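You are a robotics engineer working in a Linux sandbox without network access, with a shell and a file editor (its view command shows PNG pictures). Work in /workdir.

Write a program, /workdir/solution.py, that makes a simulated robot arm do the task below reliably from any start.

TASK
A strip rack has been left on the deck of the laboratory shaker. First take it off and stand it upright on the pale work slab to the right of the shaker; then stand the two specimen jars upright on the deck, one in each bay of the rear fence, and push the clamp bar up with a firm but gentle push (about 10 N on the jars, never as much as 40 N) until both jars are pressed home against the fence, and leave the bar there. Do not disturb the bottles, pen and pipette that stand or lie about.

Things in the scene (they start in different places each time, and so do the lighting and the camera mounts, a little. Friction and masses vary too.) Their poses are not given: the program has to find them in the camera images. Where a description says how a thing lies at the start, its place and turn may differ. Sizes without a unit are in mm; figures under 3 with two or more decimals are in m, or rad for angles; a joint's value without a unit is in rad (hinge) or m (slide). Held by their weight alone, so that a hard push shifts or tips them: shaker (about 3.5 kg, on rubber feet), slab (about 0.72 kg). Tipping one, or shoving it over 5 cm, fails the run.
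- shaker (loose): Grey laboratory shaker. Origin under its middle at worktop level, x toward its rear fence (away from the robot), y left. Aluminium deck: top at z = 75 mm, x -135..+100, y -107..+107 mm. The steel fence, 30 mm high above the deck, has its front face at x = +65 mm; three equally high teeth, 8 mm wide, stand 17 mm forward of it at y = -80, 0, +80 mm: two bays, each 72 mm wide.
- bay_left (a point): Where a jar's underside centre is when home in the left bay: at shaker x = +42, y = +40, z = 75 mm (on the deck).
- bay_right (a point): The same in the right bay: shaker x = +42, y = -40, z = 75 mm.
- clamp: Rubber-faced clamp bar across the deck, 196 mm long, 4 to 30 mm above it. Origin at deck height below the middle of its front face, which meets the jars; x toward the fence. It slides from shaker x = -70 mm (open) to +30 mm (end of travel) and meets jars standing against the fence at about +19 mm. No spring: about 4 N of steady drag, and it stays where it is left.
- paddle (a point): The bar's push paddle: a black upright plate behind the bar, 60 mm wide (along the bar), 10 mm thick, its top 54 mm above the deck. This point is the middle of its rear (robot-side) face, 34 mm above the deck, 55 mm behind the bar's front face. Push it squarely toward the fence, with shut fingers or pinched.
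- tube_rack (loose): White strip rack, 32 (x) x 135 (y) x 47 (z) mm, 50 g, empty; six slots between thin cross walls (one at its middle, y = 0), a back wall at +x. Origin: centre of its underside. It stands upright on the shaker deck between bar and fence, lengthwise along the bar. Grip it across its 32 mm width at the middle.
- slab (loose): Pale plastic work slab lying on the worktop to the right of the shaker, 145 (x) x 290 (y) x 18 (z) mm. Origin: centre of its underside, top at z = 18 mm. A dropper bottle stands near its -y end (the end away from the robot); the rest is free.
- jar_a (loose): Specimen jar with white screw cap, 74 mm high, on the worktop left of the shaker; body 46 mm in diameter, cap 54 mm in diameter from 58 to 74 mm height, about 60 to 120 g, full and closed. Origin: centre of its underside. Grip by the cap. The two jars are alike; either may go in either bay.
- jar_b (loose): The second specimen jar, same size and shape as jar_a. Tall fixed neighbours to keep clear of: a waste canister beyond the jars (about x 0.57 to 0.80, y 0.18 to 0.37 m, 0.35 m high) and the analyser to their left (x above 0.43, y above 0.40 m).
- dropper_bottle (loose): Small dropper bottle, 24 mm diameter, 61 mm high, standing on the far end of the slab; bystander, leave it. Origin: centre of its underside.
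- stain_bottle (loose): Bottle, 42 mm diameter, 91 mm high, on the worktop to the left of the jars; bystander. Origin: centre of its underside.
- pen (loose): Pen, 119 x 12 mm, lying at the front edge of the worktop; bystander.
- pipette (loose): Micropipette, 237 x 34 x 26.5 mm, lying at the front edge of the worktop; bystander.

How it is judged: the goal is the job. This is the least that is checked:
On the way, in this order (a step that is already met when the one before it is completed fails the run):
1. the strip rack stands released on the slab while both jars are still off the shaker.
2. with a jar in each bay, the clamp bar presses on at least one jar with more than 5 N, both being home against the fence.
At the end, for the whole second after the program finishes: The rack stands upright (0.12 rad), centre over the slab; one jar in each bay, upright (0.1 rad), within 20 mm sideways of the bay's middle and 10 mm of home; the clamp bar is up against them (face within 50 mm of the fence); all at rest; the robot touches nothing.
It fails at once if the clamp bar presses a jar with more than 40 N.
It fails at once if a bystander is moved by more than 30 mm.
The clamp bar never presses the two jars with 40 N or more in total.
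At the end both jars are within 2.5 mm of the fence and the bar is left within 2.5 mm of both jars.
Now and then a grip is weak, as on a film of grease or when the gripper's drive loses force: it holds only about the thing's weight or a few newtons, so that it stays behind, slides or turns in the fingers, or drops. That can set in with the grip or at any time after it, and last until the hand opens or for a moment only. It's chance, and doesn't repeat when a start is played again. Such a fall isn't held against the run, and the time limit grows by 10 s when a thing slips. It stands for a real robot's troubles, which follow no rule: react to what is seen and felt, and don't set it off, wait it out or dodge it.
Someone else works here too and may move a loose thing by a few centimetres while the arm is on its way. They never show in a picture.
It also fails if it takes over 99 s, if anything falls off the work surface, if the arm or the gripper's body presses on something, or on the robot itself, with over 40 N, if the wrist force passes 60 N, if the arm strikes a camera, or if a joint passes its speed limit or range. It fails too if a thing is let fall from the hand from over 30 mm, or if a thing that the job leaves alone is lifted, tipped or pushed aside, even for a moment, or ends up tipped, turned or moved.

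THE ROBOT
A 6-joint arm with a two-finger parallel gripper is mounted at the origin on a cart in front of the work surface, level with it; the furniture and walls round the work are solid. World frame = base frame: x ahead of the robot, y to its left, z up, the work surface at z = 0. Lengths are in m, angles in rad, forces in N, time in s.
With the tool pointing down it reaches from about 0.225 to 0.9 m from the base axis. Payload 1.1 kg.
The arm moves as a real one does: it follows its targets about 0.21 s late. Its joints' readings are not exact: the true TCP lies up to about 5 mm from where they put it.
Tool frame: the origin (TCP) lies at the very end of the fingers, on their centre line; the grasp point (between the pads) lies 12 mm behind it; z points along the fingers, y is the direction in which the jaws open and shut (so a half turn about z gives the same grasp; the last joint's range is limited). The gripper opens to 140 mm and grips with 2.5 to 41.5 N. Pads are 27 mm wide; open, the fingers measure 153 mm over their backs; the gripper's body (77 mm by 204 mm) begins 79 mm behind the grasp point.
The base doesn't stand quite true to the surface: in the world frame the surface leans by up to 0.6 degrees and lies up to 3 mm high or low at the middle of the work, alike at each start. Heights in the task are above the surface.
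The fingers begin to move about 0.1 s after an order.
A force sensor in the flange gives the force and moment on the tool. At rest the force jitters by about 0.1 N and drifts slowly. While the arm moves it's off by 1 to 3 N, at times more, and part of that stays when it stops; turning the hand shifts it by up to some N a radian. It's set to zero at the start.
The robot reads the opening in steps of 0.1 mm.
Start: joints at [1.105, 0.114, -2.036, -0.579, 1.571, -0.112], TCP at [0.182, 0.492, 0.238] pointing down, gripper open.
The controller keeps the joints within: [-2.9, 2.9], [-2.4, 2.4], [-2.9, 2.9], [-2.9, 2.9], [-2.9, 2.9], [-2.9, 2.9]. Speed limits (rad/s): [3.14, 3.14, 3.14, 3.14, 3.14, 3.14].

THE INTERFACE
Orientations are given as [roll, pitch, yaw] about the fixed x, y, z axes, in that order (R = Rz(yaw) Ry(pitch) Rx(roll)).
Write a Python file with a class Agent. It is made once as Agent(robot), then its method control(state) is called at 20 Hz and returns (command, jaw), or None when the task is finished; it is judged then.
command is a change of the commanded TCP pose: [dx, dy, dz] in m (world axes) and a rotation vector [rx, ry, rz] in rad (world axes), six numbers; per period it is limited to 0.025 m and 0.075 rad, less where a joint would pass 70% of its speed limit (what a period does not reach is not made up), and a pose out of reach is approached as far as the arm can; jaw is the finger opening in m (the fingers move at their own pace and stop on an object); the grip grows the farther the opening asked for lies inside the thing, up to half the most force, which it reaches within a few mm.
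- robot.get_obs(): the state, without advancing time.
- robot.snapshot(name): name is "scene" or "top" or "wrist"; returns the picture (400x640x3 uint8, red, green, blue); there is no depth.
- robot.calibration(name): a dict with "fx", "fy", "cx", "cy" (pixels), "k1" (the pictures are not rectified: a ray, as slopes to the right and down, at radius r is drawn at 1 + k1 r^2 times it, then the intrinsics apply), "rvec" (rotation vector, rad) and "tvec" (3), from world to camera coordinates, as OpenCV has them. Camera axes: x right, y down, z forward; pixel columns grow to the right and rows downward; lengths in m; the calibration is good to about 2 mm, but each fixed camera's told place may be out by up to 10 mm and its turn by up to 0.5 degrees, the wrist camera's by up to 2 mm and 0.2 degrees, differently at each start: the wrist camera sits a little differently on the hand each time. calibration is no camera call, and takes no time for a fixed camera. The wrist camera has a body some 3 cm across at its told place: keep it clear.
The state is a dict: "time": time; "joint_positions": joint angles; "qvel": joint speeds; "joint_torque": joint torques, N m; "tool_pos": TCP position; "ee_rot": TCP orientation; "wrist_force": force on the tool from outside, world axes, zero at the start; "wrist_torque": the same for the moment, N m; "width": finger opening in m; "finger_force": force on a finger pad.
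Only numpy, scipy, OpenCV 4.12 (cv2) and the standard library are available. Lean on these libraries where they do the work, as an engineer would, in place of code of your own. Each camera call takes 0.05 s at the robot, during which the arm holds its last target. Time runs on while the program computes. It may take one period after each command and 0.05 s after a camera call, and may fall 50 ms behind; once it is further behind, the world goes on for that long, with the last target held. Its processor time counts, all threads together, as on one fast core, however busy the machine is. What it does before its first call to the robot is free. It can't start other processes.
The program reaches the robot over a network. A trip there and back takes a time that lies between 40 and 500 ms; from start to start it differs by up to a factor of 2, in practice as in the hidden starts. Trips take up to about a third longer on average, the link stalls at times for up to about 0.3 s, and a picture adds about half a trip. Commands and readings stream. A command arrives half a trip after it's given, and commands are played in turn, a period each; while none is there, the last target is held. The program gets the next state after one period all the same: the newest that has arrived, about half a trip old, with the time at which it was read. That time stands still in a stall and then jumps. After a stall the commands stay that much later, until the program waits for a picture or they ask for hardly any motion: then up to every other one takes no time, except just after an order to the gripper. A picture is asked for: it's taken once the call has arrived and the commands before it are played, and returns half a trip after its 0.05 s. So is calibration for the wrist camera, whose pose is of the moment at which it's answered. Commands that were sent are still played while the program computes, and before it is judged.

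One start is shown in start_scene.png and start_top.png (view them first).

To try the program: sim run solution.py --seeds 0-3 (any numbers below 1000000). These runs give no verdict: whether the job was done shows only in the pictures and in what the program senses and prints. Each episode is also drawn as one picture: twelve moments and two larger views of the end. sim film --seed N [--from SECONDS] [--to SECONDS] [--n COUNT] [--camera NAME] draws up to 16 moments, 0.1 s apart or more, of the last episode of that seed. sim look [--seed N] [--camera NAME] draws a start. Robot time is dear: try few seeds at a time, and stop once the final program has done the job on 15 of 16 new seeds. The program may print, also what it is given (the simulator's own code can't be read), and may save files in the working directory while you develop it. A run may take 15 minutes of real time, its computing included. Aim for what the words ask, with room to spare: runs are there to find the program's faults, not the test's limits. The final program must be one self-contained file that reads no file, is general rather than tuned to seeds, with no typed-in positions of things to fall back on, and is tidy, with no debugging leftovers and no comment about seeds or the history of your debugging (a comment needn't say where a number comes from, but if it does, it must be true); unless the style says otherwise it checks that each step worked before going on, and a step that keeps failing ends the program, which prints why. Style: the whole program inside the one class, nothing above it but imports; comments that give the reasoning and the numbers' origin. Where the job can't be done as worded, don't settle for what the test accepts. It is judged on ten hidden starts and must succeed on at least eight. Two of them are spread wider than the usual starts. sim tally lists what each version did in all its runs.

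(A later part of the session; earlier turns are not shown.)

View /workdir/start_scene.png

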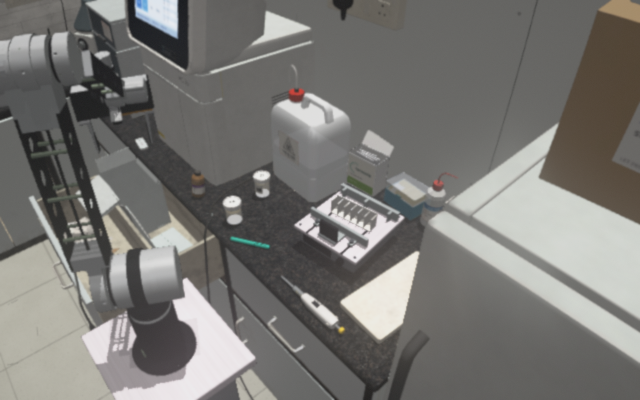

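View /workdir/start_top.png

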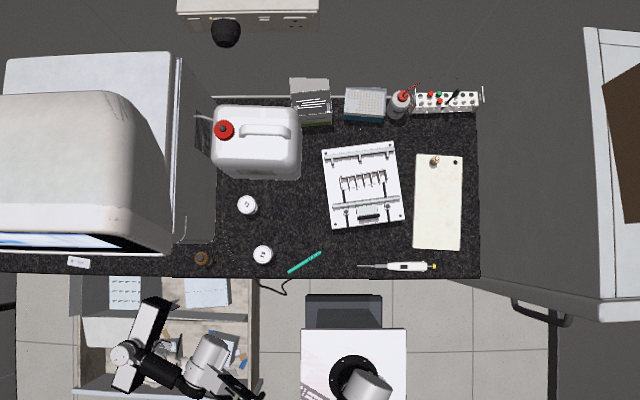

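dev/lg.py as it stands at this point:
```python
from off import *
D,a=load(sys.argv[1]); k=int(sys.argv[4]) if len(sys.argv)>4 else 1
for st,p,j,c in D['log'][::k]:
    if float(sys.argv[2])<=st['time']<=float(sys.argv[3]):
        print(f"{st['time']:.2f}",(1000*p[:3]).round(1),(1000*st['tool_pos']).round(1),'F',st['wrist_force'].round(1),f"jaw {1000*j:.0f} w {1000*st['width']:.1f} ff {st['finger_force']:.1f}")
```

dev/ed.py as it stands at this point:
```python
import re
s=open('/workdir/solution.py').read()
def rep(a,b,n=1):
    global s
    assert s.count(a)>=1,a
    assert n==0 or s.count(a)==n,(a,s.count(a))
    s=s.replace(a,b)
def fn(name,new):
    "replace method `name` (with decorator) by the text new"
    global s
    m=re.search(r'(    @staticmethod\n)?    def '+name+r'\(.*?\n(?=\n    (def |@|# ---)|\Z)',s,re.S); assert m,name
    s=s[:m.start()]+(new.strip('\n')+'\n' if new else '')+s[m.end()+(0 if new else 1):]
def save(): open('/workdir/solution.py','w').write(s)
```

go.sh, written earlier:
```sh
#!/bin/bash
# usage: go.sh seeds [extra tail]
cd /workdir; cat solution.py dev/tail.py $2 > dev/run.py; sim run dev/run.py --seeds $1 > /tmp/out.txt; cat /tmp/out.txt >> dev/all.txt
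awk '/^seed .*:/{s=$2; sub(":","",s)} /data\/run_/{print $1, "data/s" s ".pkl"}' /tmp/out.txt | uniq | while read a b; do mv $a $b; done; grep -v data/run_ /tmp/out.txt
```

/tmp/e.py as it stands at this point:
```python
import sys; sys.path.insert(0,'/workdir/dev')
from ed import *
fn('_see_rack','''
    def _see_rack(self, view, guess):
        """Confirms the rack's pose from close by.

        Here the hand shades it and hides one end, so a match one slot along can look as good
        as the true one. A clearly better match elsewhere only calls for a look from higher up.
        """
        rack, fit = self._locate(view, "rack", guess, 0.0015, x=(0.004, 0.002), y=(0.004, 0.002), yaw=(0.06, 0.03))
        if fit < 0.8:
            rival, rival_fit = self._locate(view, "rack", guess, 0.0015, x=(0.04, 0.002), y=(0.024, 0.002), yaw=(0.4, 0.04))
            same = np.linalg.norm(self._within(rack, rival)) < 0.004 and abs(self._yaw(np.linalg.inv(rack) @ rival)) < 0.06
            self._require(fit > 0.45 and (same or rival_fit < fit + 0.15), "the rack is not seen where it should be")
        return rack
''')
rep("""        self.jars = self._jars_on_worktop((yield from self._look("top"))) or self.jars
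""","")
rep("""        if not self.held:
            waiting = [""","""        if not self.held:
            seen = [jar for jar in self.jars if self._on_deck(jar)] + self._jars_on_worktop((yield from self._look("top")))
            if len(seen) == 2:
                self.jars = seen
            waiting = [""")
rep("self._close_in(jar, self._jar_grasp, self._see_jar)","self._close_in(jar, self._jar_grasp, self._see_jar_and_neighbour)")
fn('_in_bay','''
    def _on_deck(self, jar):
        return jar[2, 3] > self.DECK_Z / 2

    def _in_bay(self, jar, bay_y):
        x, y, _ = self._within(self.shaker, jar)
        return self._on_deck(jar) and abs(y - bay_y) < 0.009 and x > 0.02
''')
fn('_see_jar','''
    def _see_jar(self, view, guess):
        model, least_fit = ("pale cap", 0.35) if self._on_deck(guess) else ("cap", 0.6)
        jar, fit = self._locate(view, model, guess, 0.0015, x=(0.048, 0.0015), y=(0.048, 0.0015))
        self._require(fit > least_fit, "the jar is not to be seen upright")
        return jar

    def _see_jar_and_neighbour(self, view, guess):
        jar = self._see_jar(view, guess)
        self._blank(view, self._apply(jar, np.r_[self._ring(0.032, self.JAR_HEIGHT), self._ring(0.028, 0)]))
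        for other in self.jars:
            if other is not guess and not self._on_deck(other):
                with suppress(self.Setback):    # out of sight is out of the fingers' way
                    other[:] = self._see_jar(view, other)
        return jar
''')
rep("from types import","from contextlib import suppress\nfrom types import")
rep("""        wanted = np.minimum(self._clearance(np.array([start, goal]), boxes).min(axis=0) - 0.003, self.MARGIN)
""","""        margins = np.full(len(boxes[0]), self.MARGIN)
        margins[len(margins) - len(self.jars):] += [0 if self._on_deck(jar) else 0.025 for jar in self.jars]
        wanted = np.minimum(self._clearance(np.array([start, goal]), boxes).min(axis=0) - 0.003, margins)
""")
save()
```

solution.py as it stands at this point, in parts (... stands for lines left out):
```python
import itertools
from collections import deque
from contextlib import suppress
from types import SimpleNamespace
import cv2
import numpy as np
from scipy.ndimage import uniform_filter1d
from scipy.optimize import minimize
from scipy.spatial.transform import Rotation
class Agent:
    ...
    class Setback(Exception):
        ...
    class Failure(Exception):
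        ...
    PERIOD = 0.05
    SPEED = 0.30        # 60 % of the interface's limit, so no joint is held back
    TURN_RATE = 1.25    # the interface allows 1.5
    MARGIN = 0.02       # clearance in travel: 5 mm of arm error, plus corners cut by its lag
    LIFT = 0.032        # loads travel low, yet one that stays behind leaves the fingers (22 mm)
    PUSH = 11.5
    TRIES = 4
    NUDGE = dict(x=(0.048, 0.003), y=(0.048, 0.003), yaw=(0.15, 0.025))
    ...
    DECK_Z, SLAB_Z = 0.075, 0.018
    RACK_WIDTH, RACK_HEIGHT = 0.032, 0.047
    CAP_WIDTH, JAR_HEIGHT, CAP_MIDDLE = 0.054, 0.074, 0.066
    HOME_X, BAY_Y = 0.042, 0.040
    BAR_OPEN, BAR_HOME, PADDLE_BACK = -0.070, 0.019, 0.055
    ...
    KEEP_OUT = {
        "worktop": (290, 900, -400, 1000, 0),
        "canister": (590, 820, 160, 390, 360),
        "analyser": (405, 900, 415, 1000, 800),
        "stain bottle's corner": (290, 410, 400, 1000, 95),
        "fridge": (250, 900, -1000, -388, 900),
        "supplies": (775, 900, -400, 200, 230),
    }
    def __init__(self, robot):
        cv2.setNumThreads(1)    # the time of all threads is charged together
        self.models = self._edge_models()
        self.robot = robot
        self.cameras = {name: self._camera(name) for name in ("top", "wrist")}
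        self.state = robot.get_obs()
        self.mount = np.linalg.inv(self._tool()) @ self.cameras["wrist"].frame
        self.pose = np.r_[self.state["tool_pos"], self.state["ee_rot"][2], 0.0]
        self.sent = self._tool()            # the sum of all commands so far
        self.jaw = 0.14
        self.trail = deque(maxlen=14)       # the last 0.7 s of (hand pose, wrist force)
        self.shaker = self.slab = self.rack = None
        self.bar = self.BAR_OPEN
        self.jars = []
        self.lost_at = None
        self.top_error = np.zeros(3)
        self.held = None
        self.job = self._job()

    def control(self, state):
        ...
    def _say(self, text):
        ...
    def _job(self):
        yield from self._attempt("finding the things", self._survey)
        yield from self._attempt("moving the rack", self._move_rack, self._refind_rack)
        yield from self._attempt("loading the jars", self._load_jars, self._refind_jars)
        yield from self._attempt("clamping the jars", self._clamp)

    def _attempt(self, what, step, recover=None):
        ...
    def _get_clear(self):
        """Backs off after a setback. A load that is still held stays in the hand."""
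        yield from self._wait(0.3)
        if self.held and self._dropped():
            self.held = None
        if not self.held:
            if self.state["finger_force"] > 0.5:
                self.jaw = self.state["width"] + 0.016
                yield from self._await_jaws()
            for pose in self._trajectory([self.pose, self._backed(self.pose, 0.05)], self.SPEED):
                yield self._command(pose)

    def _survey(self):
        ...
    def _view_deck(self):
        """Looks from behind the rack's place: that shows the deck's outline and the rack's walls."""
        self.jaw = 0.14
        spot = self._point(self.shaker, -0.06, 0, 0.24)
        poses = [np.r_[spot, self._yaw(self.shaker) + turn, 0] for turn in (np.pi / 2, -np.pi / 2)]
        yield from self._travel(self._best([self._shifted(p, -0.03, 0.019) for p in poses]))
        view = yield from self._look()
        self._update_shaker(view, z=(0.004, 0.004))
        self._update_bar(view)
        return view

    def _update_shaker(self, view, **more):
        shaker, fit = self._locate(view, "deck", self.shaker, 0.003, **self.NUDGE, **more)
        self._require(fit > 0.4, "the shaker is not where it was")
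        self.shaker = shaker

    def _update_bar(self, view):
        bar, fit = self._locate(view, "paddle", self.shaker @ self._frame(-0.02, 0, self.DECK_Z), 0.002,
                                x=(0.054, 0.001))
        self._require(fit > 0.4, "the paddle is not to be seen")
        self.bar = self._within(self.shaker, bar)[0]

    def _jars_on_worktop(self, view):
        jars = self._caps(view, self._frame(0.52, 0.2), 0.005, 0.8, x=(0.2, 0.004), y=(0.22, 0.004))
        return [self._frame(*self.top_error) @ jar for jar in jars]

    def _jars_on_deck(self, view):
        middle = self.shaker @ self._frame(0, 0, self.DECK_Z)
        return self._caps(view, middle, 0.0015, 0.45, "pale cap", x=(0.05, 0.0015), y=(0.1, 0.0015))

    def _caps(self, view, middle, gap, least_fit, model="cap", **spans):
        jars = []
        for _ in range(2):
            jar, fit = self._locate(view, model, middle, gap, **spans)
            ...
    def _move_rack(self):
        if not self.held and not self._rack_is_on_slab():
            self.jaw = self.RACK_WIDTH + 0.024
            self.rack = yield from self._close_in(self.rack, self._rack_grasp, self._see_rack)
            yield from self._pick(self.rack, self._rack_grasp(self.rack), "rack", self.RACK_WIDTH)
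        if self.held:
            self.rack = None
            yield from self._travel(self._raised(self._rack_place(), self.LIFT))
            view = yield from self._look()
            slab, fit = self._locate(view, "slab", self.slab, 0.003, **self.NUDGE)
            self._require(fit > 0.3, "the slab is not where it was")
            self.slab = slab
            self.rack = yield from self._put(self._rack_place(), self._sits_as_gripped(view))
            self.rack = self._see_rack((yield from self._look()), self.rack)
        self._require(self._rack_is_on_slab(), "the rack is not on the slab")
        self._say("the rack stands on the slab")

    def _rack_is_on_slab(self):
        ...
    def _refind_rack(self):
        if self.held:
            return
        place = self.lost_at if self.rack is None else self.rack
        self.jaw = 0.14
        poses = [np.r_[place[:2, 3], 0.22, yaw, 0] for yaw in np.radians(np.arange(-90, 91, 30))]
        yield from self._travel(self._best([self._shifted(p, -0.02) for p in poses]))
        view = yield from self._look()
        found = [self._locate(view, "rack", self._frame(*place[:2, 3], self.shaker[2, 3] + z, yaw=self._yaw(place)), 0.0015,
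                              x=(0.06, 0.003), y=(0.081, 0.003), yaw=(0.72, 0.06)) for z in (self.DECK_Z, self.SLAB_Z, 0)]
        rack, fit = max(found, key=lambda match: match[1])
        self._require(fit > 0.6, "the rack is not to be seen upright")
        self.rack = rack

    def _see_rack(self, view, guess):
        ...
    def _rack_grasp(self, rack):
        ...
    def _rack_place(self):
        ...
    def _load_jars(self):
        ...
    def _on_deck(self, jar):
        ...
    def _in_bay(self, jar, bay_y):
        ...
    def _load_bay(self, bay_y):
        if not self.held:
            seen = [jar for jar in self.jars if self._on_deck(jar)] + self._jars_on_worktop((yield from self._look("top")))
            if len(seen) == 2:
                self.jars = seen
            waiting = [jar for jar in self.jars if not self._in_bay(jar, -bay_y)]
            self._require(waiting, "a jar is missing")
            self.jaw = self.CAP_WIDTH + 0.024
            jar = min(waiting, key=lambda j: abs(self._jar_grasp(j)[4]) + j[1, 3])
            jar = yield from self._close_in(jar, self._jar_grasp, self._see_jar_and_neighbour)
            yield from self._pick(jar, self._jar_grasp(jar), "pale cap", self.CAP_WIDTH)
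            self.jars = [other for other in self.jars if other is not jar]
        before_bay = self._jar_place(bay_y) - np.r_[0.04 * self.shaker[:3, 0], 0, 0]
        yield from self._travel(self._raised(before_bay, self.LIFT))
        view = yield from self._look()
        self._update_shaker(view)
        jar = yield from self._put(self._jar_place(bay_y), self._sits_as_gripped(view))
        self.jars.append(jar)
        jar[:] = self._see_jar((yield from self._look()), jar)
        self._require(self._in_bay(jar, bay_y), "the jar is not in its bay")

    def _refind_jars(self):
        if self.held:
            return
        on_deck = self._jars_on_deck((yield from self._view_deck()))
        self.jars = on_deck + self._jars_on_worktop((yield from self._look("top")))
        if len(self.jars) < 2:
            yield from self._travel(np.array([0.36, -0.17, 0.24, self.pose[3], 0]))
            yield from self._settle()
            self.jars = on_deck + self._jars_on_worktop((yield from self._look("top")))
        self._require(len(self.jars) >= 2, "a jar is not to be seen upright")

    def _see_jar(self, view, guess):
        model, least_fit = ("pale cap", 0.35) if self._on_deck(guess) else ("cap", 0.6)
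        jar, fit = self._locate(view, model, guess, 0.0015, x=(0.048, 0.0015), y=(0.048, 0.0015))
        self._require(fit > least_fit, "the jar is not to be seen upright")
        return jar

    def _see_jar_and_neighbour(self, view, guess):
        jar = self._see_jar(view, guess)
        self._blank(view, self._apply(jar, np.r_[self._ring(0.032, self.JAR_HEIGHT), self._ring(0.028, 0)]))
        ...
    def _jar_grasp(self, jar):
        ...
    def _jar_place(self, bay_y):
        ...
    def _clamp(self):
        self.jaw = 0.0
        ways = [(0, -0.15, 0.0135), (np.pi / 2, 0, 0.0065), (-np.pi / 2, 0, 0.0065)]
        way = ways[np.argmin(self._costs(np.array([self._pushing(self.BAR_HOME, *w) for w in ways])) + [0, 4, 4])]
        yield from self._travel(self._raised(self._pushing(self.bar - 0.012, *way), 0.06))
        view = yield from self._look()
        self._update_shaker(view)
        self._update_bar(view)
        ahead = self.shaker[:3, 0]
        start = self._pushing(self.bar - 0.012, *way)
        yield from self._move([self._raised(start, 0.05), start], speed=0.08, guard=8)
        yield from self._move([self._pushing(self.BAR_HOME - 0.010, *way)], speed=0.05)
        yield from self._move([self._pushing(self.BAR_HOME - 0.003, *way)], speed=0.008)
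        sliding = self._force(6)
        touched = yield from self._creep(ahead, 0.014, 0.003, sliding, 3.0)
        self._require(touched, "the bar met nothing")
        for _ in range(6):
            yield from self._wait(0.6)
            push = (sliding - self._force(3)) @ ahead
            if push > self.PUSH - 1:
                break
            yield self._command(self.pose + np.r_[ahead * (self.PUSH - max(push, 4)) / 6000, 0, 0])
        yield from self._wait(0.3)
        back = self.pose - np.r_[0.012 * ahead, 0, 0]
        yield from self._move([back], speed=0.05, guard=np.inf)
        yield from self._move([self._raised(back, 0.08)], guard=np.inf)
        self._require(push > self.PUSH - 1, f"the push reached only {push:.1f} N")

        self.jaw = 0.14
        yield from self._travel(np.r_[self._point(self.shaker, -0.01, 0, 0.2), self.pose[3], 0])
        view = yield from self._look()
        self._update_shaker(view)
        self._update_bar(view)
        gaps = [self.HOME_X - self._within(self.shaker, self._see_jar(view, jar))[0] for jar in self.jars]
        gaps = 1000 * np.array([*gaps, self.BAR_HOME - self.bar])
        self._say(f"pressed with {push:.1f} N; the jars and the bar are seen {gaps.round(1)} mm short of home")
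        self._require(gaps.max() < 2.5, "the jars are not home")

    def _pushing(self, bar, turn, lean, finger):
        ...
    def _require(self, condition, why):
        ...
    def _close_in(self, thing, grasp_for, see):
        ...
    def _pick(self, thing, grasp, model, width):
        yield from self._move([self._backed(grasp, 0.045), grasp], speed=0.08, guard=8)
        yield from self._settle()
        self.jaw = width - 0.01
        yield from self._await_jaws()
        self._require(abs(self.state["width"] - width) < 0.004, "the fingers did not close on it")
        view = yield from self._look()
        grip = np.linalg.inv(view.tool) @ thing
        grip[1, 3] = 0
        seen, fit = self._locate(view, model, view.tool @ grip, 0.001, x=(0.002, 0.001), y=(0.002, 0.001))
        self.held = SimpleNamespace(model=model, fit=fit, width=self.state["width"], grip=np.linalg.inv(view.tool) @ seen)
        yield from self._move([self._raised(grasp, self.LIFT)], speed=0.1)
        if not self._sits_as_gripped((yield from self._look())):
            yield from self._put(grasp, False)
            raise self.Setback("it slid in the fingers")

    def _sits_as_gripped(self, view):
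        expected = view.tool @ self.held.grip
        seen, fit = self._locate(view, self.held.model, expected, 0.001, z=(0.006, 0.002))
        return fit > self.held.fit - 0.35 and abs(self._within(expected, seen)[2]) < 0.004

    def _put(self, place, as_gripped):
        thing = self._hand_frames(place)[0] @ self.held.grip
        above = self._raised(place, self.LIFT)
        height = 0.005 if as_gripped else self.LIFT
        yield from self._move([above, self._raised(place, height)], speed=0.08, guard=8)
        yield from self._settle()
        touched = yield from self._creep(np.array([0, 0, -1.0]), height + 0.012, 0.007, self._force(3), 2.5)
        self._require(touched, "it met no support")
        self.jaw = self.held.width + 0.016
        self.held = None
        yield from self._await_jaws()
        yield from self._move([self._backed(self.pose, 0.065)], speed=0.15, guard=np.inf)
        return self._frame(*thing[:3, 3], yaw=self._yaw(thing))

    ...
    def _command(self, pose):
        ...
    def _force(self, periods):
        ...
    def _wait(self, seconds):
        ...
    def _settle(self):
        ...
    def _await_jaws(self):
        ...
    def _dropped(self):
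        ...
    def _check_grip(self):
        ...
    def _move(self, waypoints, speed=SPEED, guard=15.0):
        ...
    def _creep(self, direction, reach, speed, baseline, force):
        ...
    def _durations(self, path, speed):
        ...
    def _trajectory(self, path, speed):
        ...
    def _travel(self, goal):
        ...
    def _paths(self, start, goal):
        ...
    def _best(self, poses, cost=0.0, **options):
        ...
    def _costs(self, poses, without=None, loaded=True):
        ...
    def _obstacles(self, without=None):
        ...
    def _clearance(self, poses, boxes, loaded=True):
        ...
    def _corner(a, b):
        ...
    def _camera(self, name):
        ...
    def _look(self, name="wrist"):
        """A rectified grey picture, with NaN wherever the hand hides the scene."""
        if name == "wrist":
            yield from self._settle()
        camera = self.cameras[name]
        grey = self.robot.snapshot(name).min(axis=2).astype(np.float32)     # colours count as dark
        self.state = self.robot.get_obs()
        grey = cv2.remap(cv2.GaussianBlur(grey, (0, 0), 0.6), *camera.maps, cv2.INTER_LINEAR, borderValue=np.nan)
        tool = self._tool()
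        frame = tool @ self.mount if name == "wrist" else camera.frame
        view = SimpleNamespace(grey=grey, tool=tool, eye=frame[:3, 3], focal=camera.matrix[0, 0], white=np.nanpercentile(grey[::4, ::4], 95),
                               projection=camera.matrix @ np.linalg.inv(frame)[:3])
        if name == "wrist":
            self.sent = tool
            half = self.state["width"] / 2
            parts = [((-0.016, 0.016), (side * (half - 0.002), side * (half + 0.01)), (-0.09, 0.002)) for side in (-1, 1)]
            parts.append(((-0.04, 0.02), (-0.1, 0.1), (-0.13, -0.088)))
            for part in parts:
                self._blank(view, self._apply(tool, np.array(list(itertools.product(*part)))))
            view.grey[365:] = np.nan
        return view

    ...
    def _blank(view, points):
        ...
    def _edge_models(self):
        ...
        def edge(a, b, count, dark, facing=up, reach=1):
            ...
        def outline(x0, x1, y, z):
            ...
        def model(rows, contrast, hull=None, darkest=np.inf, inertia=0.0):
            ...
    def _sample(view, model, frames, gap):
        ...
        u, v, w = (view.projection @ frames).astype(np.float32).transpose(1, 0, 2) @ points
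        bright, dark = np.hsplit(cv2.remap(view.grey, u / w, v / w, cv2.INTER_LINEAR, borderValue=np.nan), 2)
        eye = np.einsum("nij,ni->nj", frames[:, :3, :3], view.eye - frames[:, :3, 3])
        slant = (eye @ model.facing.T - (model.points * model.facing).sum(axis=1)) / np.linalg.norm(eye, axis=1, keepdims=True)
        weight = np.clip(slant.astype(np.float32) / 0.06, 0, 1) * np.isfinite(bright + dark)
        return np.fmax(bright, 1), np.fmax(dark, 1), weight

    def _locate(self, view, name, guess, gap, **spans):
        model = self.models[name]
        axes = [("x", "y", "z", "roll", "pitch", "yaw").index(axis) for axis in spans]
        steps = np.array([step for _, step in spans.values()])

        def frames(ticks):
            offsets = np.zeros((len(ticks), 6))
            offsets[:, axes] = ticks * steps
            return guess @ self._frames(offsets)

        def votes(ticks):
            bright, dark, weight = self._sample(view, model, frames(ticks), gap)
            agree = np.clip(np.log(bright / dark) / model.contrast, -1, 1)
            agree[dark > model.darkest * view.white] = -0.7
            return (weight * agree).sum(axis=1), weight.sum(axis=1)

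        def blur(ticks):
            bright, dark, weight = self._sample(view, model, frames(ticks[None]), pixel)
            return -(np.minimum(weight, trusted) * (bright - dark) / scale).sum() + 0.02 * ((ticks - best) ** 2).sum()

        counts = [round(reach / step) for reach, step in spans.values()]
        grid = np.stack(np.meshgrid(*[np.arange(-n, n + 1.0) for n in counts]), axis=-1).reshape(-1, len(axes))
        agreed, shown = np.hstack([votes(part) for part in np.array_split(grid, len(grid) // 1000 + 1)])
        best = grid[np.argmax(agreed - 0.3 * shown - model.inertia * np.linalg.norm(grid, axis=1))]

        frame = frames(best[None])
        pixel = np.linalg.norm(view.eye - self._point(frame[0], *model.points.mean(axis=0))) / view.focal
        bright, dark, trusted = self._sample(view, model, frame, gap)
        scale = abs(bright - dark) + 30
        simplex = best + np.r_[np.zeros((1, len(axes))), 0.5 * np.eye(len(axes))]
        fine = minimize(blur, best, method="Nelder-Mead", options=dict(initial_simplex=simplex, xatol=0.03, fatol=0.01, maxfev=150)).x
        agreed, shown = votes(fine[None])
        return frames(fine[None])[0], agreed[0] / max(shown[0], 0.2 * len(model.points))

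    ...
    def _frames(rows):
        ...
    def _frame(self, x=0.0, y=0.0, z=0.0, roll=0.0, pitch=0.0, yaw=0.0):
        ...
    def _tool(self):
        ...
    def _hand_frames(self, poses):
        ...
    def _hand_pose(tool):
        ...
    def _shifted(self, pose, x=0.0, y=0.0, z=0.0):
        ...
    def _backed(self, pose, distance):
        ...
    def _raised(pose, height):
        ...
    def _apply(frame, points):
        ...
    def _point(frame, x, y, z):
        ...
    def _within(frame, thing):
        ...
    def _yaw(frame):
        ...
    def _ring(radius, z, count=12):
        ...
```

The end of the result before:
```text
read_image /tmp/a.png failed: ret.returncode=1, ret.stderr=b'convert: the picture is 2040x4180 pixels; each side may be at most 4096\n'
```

```bash
cd /workdir; python3 dev/off.py 20 3 6 10 14 16 17 22 24 25 28 29 31 >/dev/null; python3 dev/lg.py 20 20.3 22 2; python3 dev/lg.py 20 64.8 66.2 2; python3 dev/lg.py 20 73 79 6
```

View /tmp/a.png

```text
20.33 [378.3 318.2  49.4] [378.3 318.7  49.7] F [ 4.7 -0.2  1.2] jaw 44 w 77.8 ff 0.0
20.43 [378.3 318.2  49.4] [378.3 318.7  49.5] F [ 4.6 -0.3  0.9] jaw 44 w 62.9 ff 0.0
20.53 [378.3 318.2  49.4] [378.2 318.8  49.5] F [ 4.9 -0.6  1.3] jaw 44 w 52.6 ff 20.7
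20.64 [378.3 318.2  49.4] [378.2 318.8  49.5] F [ 4.6 -0.7  1.8] jaw 44 w 52.6 ff 20.7
20.92 [378.3 318.2  51.6] [378.2 318.7  49.4] F [ 4.9 -0.9  1.1] jaw 44 w 53.1 ff 2.8
21.02 [378.3 318.2  56.6] [378.2 318.7  49.4] F [ 5.1 -0.7  0.9] jaw 44 w 53.1 ff 2.8
21.12 [378.3 318.2  64.4] [378.2 318.6  49.5] F [ 5.3 -0.7  0.4] jaw 44 w 53.0 ff 2.8
21.23 [378.3 318.2  72.9] [377.7 318.1  51. ] F [ 4.7 -0.5 -1. ] jaw 44 w 53.0 ff 2.8
21.32 [378.3 318.2  78.4] [377.1 317.6  55.2] F [ 5.1 -0.4 -0.1] jaw 44 w 53.0 ff 2.8
21.41 [378.3 318.2  81.2] [377.2 317.6  61. ] F [ 4.5 -0.8  0.4] jaw 44 w 52.6 ff 2.8
21.52 [378.3 318.2  81.4] [378.2 318.2  70.3] F [ 4.8 -0.6 -0.2] jaw 44 w 47.2 ff 0.0
21.61 [378.3 318.2  81.4] [378.5 318.4  75.4] F [ 4.9 -0.5  0.4] jaw 44 w 44.5 ff 0.0
21.71 [378.3 318.2  81.4] [378.5 318.4  79. ] F [ 5.1 -0.5 -0.1] jaw 44 w 44.1 ff 0.0
21.82 [378.3 318.2  81.4] [378.3 318.3  80.4] F [ 4.9 -0.4  0.2] jaw 44 w 44.1 ff 0.0
21.93 [378.3 318.2  87.9] [378.1 318.2  80.8] F [ 4.9 -0.5  0. ] jaw 44 w 44.1 ff 0.0
64.82 [685.3  30.2 130.2] [685.4  30.3 132.3] F [ 2.9 -2.6  2.5] jaw 44 w 53.0 ff 20.7
64.92 [685.3  30.2 129.5] [685.4  30.3 131.8] F [ 3.1 -2.3  2.2] jaw 44 w 53.0 ff 20.7
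65.02 [685.3  30.2 128.8] [685.5  30.3 131.7] F [ 2.9 -2.5  3.3] jaw 44 w 53.0 ff 20.8
65.12 [685.3  30.2 128.1] [685.7  30.3 131.7] F [ 2.7 -2.4  4.7] jaw 44 w 53.0 ff 20.8
65.22 [685.3  30.2 127.4] [686.   30.2 131.6] F [ 2.6 -2.7  6.5] jaw 44 w 53.0 ff 20.7
65.32 [685.3  30.2 129.8] [686.2  30.2 131.6] F [ 2.2 -2.7  8.7] jaw 69 w 53.0 ff 20.7
65.42 [685.3  30.2 129.8] [686.5  30.2 131.6] F [ 1.8 -2.5 10.2] jaw 69 w 53.0 ff 20.8
65.52 [685.3  30.2 129.8] [686.8  30.2 131.6] F [ 1.5 -2.6 11.5] jaw 69 w 53.0 ff 20.7
65.62 [685.3  30.2 129.8] [686.8  30.2 131.6] F [ 1.5 -3.  11.3] jaw 69 w 53.0 ff 20.8
65.72 [685.3  30.2 129.8] [686.   30.2 129.1] F [ 3.  -2.4  2.9] jaw 69 w 64.7 ff 0.0
65.83 [685.3  30.2 129.8] [685.6  30.2 128.7] F [ 2.8 -2.7  3. ] jaw 69 w 68.4 ff 0.0
65.92 [685.3  30.2 129.8] [685.4  30.2 128.4] F [ 3.  -2.9  2.7] jaw 69 w 69.0 ff 0.0
66.03 [684.5  30.2 130.5] [685.4  30.2 128.7] F [ 3.  -2.7  2.7] jaw 69 w 69.0 ff 0.0
66.12 [680.5  30.3 134.1] [685.4  30.2 129. ] F [ 2.9 -2.5  2.9] jaw 69 w 69.0 ff 0.0
73.12 [580.5   1.5 104.3] [573.1   1.5 104.4] F [  0.1 -13.1   5.6] jaw 0 w 0.4 ff 2.3
73.42 [581.7   1.4 104.3] [580.    0.9 104.4] F [  0.2 -13.6   4.4] jaw 0 w 0.4 ff 2.1
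73.72 [584.1   1.2 104.3] [581.5   0.9 104.2] F [  0.1 -13.8   4.5] jaw 0 w 0.4 ff 2.2
74.03 [586.5   1.  104.3] [583.8   0.7 104.2] F [ -0.2 -14.3   4.8] jaw 0 w 0.4 ff 2.2
74.33 [587.5   0.9 104.3] [586.2   0.5 104.2] F [ -0.2 -14.5   4.5] jaw 0 w 0.4 ff 2.2
74.62 [588.4   0.9 104.3] [587.4   0.4 104.2] F [ -0.  -14.5   4.4] jaw 0 w 0.4 ff 2.2
74.91 [589.3   0.8 104.3] [588.3   0.4 104.2] F [ -0.  -14.8   3.8] jaw 0 w 0.4 ff 2.2
75.22 [590.2   0.7 104.3] [589.1   0.3 104.2] F [ -0.2 -14.6   4.2] jaw 0 w 0.4 ff 2.3
75.52 [591.1   0.7 104.3] [589.6   0.2 104.2] F [ -1.3 -14.2   5.3] jaw 0 w 0.4 ff 2.9
75.83 [590.5   0.7 104.3] [589.8   0.2 104.1] F [ -6.1 -14.8   9.5] jaw 0 w 0.4 ff 5.4
76.12 [590.5   0.7 104.3] [589.9   0.2 104.1] F [ -9.3 -14.7  12.4] jaw 0 w 0.4 ff 7.1
76.42 [590.9   0.7 104.3] [589.9   0.2 104.1] F [ -9.2 -14.6  12.1] jaw 0 w 0.4 ff 7.1
76.71 [590.9   0.7 104.3] [589.9   0.2 104.1] F [ -9.4 -14.5  12.1] jaw 0 w 0.4 ff 7.1
77.02 [590.9   0.7 104.3] [589.9   0.2 104.1] F [ -9.4 -14.5  12.3] jaw 0 w 0.4 ff 7.1
77.32 [591.2   0.6 104.3] [589.9   0.2 104.1] F [ -9.3 -14.5  12.2] jaw 0 w 0.4 ff 7.1
77.62 [591.2   0.6 104.3] [589.9   0.2 104.1] F [ -9.4 -14.7  12.1] jaw 0 w 0.4 ff 7.1
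77.92 [591.6   0.6 104.3] [589.9   0.2 104.1] F [ -9.8 -14.7  12.4] jaw 0 w 0.4 ff 7.2
78.22 [591.6   0.6 104.3] [589.9   0.2 104.1] F [-11.5 -14.6  14.1] jaw 0 w 0.4 ff 8.3
78.52 [591.6   0.6 104.3] [589.9   0.2 104.1] F [-11.6 -14.7  14. ] jaw 0 w 0.4 ff 8.3
78.82 [588.1   0.9 104.3] [589.9   0.2 104.1] F [-11.6 -14.5  14.1] jaw 0 w 0.4 ff 8.3
```

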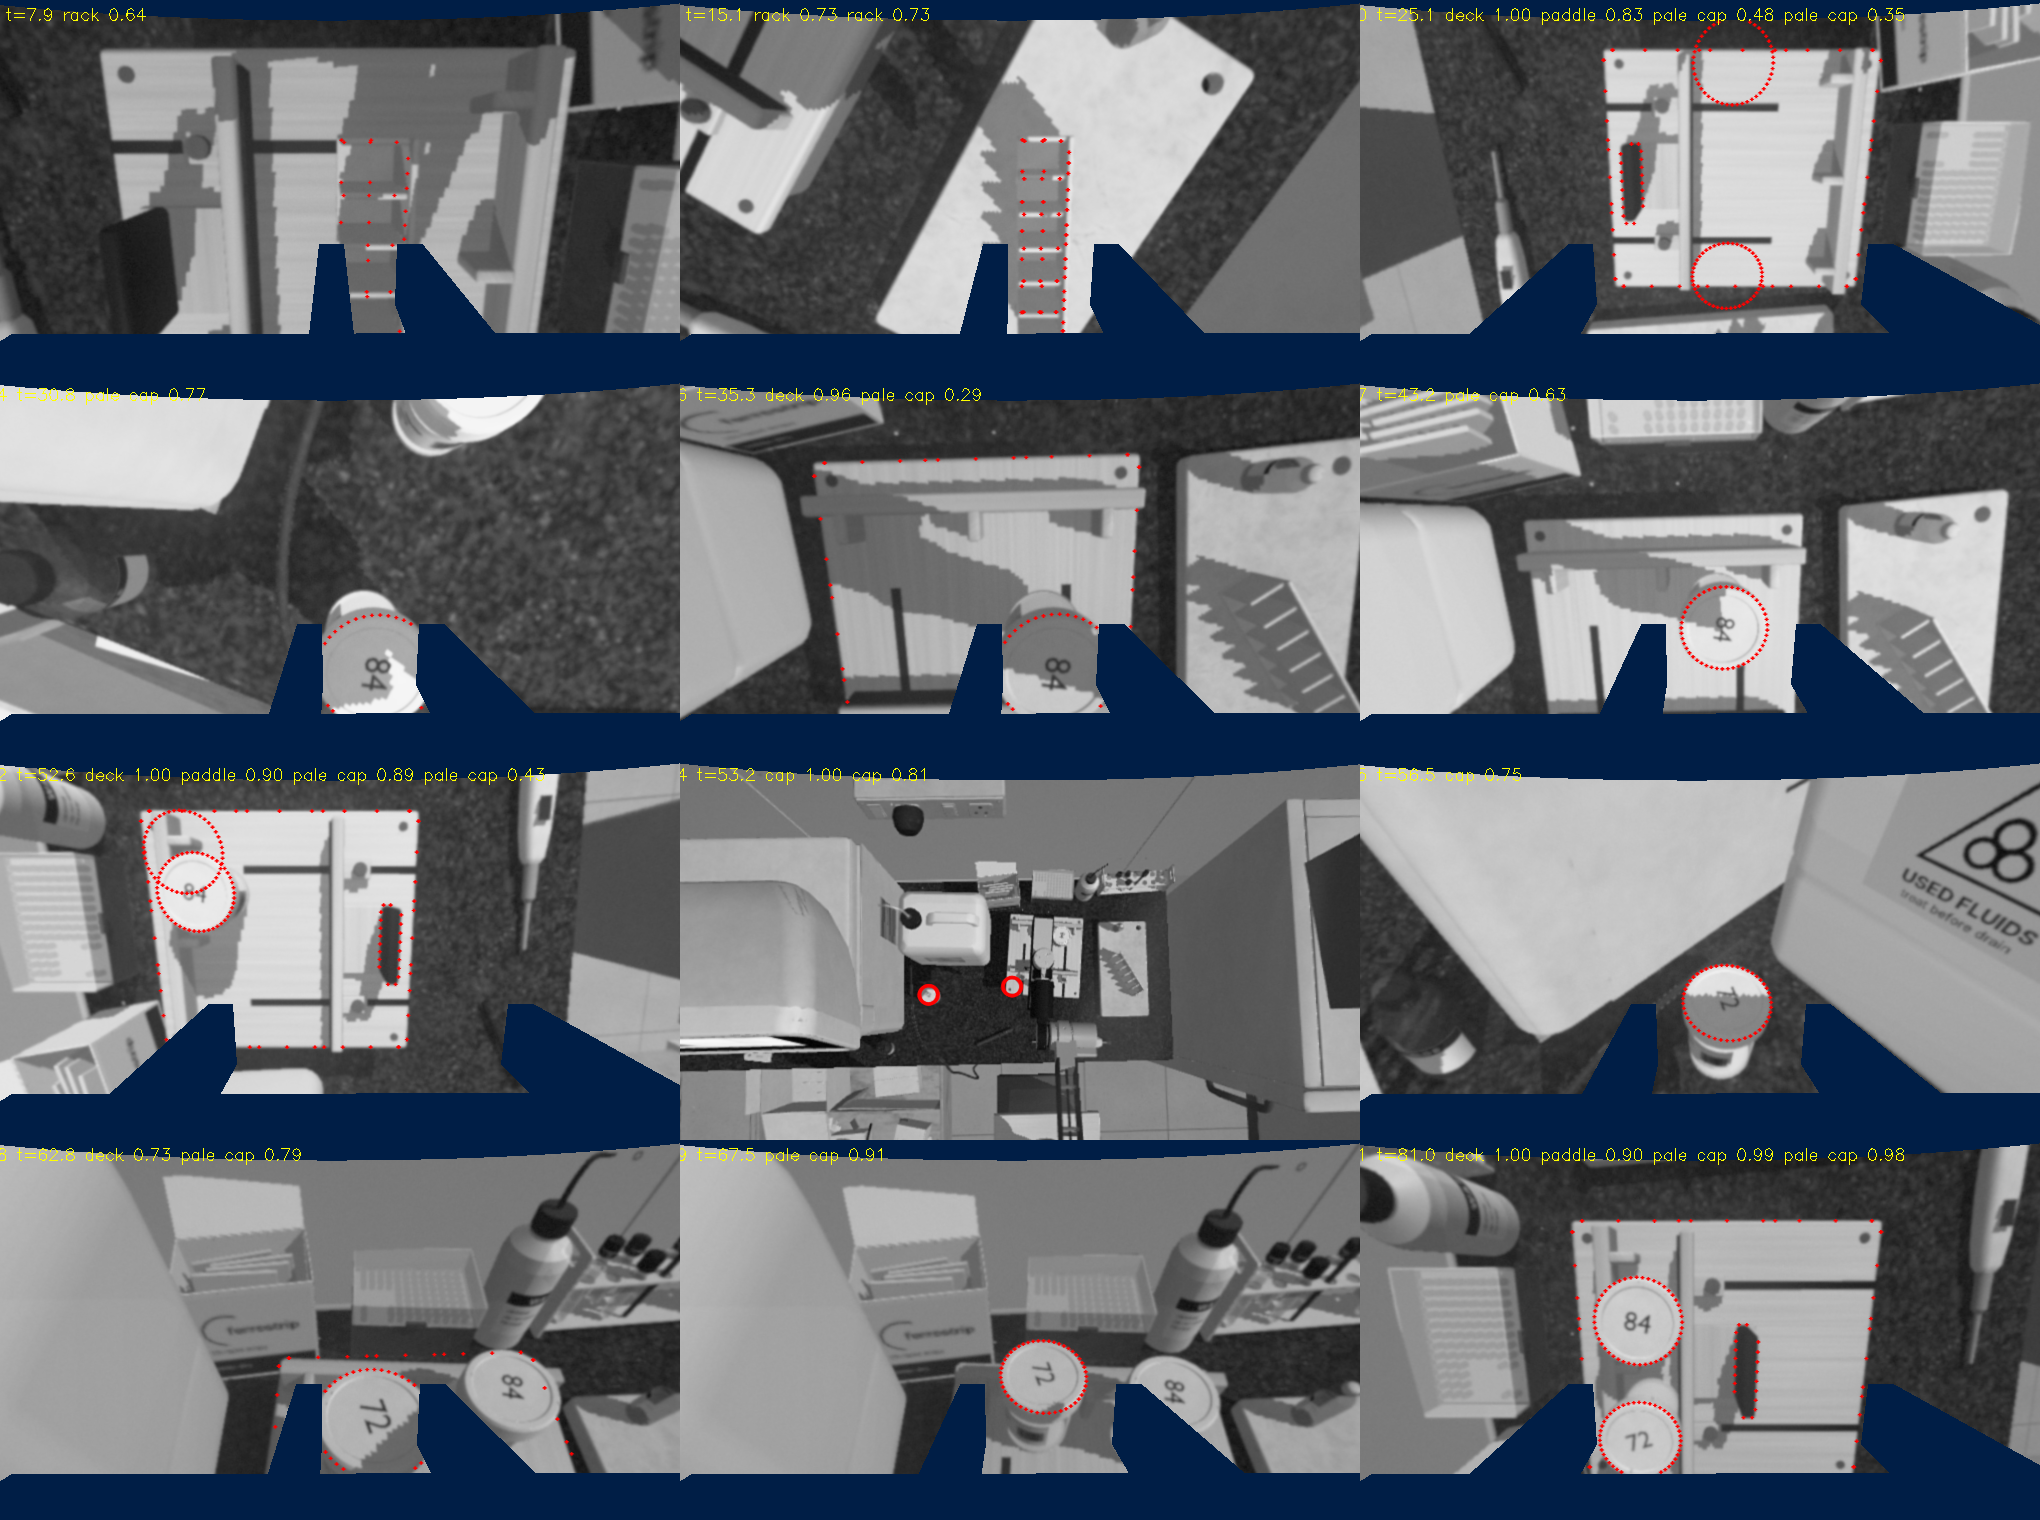

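```bash
cd /workdir; cat > /tmp/e.py <<'E'
import sys; sys.path.insert(0,'/workdir/dev')
from ed import *
fn('_update_shaker','''
    def _update_shaker(self, view, **more):
        """Measures the shaker again; it counts as moved only on clearly better evidence."""
        for jar in self.jars + ([view.tool @ self.held.grip] if self.held else []):
            view = self._without(view, jar)
        near, fit = self._locate(view, "deck", self.shaker, 0.003, x=(0.003, 0.003), y=(0.003, 0.003), yaw=(0, 0.01), **more)
        far, far_fit = self._locate(view, "deck", self.shaker, 0.003, **self.NUDGE, **more)
        if far_fit > max(fit + 0.1, 0.6) and abs(self.pose[4]) < 0.3:
            self.shaker = far
        elif abs(self.pose[4]) < 0.3:       # from a leaning hand the fence hides the deck's far edge
            self._require(fit > 0.4, "the shaker is not where it was")
            self.shaker = near
''')
fn('_jars_on_worktop','''
    def _jars_on_worktop(self, view):
        deck = np.array(list(itertools.product((-0.14, 0.105), (-0.112, 0.112), (self.DECK_Z,))))
        self._blank(view, self._apply(self.shaker, deck) - self.top_error)
        jars = self._caps(view, "cap", self._frame(0.52, 0.2), 0.005, 0.8, 2, x=(0.2, 0.004), y=(0.22, 0.004))
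        return [self._frame(*self.top_error) @ jar for jar in jars]
''')
fn('_jars_on_deck','''
    def _jars_on_deck(self, view, count):
        middle = self.shaker @ self._frame(0, 0, self.DECK_Z)
        return self._caps(view, "pale cap", middle, 0.0015, 0.56, count, x=(0.045, 0.0015), y=(0.1, 0.0015))
''')
fn('_caps','''
    def _caps(self, view, model, middle, gap, least_fit, count, **spans):
        jars, rest = [], view
        for _ in range(count):
            jar, _ = self._locate(rest, model, middle, gap, **spans)
            agreed, _ = self._votes(view, self.models[model], jar[None], gap)
            if agreed[0] < least_fit * len(self.models[model].points):
                break
            rest = self._without(rest, jar)
            jars.append(jar)
        return jars

    def _without(self, view, jar):
        view = SimpleNamespace(**{**vars(view), "grey": view.grey.copy()})
        self._blank(view, self._apply(jar, np.r_[self._ring(0.032, self.JAR_HEIGHT), self._ring(0.027, 0)]))
        return view
''')
rep("""        self._blank(view, self._apply(jar, np.r_[self._ring(0.032, self.JAR_HEIGHT), self._ring(0.028, 0)]))
""","        view = self._without(view, jar)\n")
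rep("""        def votes(ticks):
            bright, dark, weight = self._sample(view, model, frames(ticks), gap)
            agree = np.clip(np.log(bright / dark) / model.contrast, -1, 1)
            agree[dark > model.darkest * view.white] = -0.7
            return (weight * agree).sum(axis=1), weight.sum(axis=1)
""","""        def votes(ticks):
            return self._votes(view, model, frames(ticks), gap)
""")
rep("""    def _locate(self""","""    def _votes(self, view, model, frames, gap):
        bright, dark, weight = self._sample(view, model, frames, gap)
        agree = np.clip(np.log(bright / dark) / model.contrast, -1, 1)
        agree[dark > model.darkest * view.white] = -0.7
        return (weight * agree).sum(axis=1), weight.sum(axis=1)

    def _locate(self""")
fn('_refind_jars','''
    def _refind_jars(self):
        if self.held or len(self.jars) == 2:
            return
        deck_view = yield from self._view_deck()
        for aside in (False, True):
            if aside:
                yield from self._travel(np.array([0.36, -0.17, 0.24, self.pose[3], 0]))
                yield from self._settle()
            jars = self._jars_on_worktop((yield from self._look("top")))
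            self.jars = jars + self._jars_on_deck(deck_view, 2 - len(jars))
            if len(self.jars) == 2:
                return
        raise self.Setback("a jar is not to be seen upright")
''')
fn('_see_jar','''
    def _match_jar(self, view, guess):
        model, least_fit = ("pale cap", 0.4) if self._on_deck(guess) else ("cap", 0.55)
        jar, fit = self._locate(view, model, guess, 0.0015, x=(0.048, 0.0015), y=(0.048, 0.0015))
        return jar if fit > least_fit else None

    def _see_jar(self, view, jar):
        """Measures a jar again, and its neighbour too if that shows. Returns how far it was off."""
        seen = self._match_jar(view, jar)
        if seen is None:
            self._forget(jar)
            raise self.Setback("a jar is not seen where it should be")
        for other in self.jars:
            if other is not jar and not self._on_deck(other):
                moved = self._match_jar(self._without(view, seen), other)
                if moved is not None:
                    other[:] = moved
        return seen

    def _forget(self, thing):
        self.lost_at = thing
        self.jars = [jar for jar in self.jars if jar is not thing]
        if thing is self.rack:
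            self.rack = None
''')
fn('_see_jar_and_neighbour','')
rep("self._see_jar_and_neighbour","self._see_jar"); rep("from contextlib import suppress\n","")
rep("            self.jars = [other for other in self.jars if other is not jar]\n","")
rep("""            self.rack = None
            yield from self._travel(self._raised(self._rack""","""            yield from self._travel(self._raised(self._rack""")
rep("""            self._require(fit > 0.45 and (same or rival_fit < fit + 0.15), "the rack is not seen where it should be")
""","""            if fit < 0.4 or (rival_fit > fit + 0.15 and not same):
                self._forget(guess)
                raise self.Setback("the rack is not seen where it should be")
""")
rep("""        if self.held:
            return
        place = self.lost_at if self.rack is None else self.rack
""","""        if self.held or self.rack is not None:
            return
        place = self.lost_at
""")
rep("""        view = yield from self._look()
        grip = np""","""        view = yield from self._look()
        self._require(self._grip_is_firm(), "the grip is weak")
        grip = np""")
rep("""        if not self._sits_as_gripped((yield from self._look())):
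            yield from self._put(grasp, False)
            raise self.Setback("it slid in the fingers")
""","""        as_gripped = self._sits_as_gripped((yield from self._look()))
        if not (as_gripped and self._grip_is_firm()):
            yield from self._put(grasp, as_gripped)
            raise self.Setback("it is loose in the fingers")
        self._forget(thing)

    def _grip_is_firm(self):
        return self.state["finger_force"] > 10      # half of what a sound grip reads
""")
rep("fit > self.held.fit - 0.35","fit > 0.3 * self.held.fit")
rep("""        way = ways[np.argmin(self._costs(np.array([self._pushing(self.BAR_HOME, *w) for w in ways])) + [0, 4, 4])]
""","""        room = self._clearance(np.array([self._pushing(self.BAR_HOME, *way) for way in ways]), self._obstacles())
        way = ways[np.argmax(np.minimum(room[:, :len(self.KEEP_OUT)].min(axis=1), 0.012))]
""")
fn('_creep','''
    def _creep(self, direction, reach, overrun, baseline, force):
        """Advances until the force against it has risen; False if it does not within reach.

        The speed is such that the target runs on by `overrun` before a contact is reported.
        """
        step = overrun / (0.33 + np.median(self.trips)) * self.PERIOD
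        for _ in range(int(reach / step)):
            read = self.state["time"]
            yield self._command(self.pose + np.r_[direction * step, 0, 0])
            while self.state["time"] == read:       # no advance while the link stalls
                yield self._command(self.pose)
            self._check_grip()
            if (baseline - self._force(2)) @ direction > force:
                return True
        return False
''')
rep("height + 0.012, 0.007,","height + 0.012, 0.003,"); rep("ahead, 0.014, 0.003, sliding","ahead, 0.014, 0.0012, sliding")
rep("""        self.held = None
        yield from self._await_jaws()
        yield from self._move([self._backed""","""        self.held = None
        yield self._command(self._raised(self.pose, 0.003))
        yield from self._await_jaws()
        yield from self._move([self._backed""")
rep("""        self.state = self.robot.get_obs()
        grey""","""        asked, self.state = self.state["time"], self.robot.get_obs()
        self.trips.append(max(self.state["time"] - asked - 0.05, 0) / 1.5)
        grey""")
rep("        self.shaker = self.slab = self.rack = None\n","        self.trips = []                     # the network's round trip, timed at each picture\n        self.shaker = self.slab = self.rack = None\n")
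rep("""        gaps = [self.HOME_X - self._within(self.shaker, self._see_jar(view, jar))[0] for jar in self.jars]
""","""        jars = [self._match_jar(view, self.shaker @ self._frame(self.HOME_X, y, self.DECK_Z)) for y in (-self.BAY_Y, self.BAY_Y)]
        self._require(all(jar is not None for jar in jars), "a jar is not seen in its bay")
        gaps = [self.HOME_X - self._within(self.shaker, jar)[0] for jar in jars]
""")
save()
E
python3 /tmp/e.py; python3 -c "import solution"; time dev/go.sh 1,5,8,13
```

```text
seed 1: ran (62.28 s, 1.8 s of it while the program computed)
  peaks (forces smoothed over 0.04 s; joint_speed as a share of its limit): {'wrist_N': 19.43, 'joint_speed': 0.62}
  printed:
    [ 16.1 s] the rack stands on the slab
    [ 30.8 s] a jar stands in the right bay
    [ 47.2 s] a jar stands in the left bay
    [ 60.8 s] pressed with 11.0 N; the jars and the bar are seen [-0.9 -1.2 -1.8] mm short of home
    [ 60.8 s] job done
seed 5: ran (44.96 s, 2.53 s of it while the program computed)
  peaks (forces smoothed over 0.04 s; joint_speed as a share of its limit): {'wrist_N': 9.54, 'joint_speed': 0.4}
  printed:
    [ 15.0 s] the rack stands on the slab
    [ 28.1 s] loading the jars: a jar is not seen where it should be
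    [ 33.2 s] loading the jars: a jar is not to be seen upright
    [ 38.1 s] loading the jars: a jar is not to be seen upright
    [ 42.7 s] loading the jars: a jar is not to be seen upright
    [ 43.6 s] giving up: loading the jars failed 4 times
seed 8: stopped at 45.38 s: the force at the wrist passed 60 N (45.38 s, 1.98 s of it while the program computed)
  peaks (forces smoothed over 0.04 s; joint_speed as a share of its limit): {'wrist_N': 60.17, 'joint_speed': 0.39}; upsets: ['jar_a was moved 16 mm at 23.5 s']
  printed:
    [  8.3 s] moving the rack: the grip is weak
    [ 21.5 s] the rack stands on the slab
    [ 37.1 s] loading the jars: the jar is not in its bay
seed 13: ran (75.88 s, 2.37 s of it while the program computed)
  peaks (forces smoothed over 0.04 s; joint_speed as a share of its limit): {'wrist_N': 12.09, 'joint_speed': 0.58}; upsets: ['jar_a was moved 32 mm at 19.1 s']
  printed:
    [ 17.0 s] the rack stands on the slab
    [ 23.6 s] loading the jars: the grip is weak
    [ 42.7 s] a jar stands in the right bay
    [ 57.0 s] loading the jars: the jar is not in its bay
    [ 65.4 s] loading the jars: it does not stay in one place
    [ 73.6 s] loading the jars: the fingers did not close on it
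    [ 74.4 s] giving up: loading the jars failed 4 times
seed 1 drawn, picture: /workdir/pics/film_14_1.png
seed 5 drawn, picture: /workdir/pics/film_14_5.png
seed 8 drawn, picture: /workdir/pics/film_14_8.png
seed 13 drawn, picture: /workdir/pics/film_14_13.png
4 run

real	1m9.337s
user	0m0.043s
sys	0m0.010s
```

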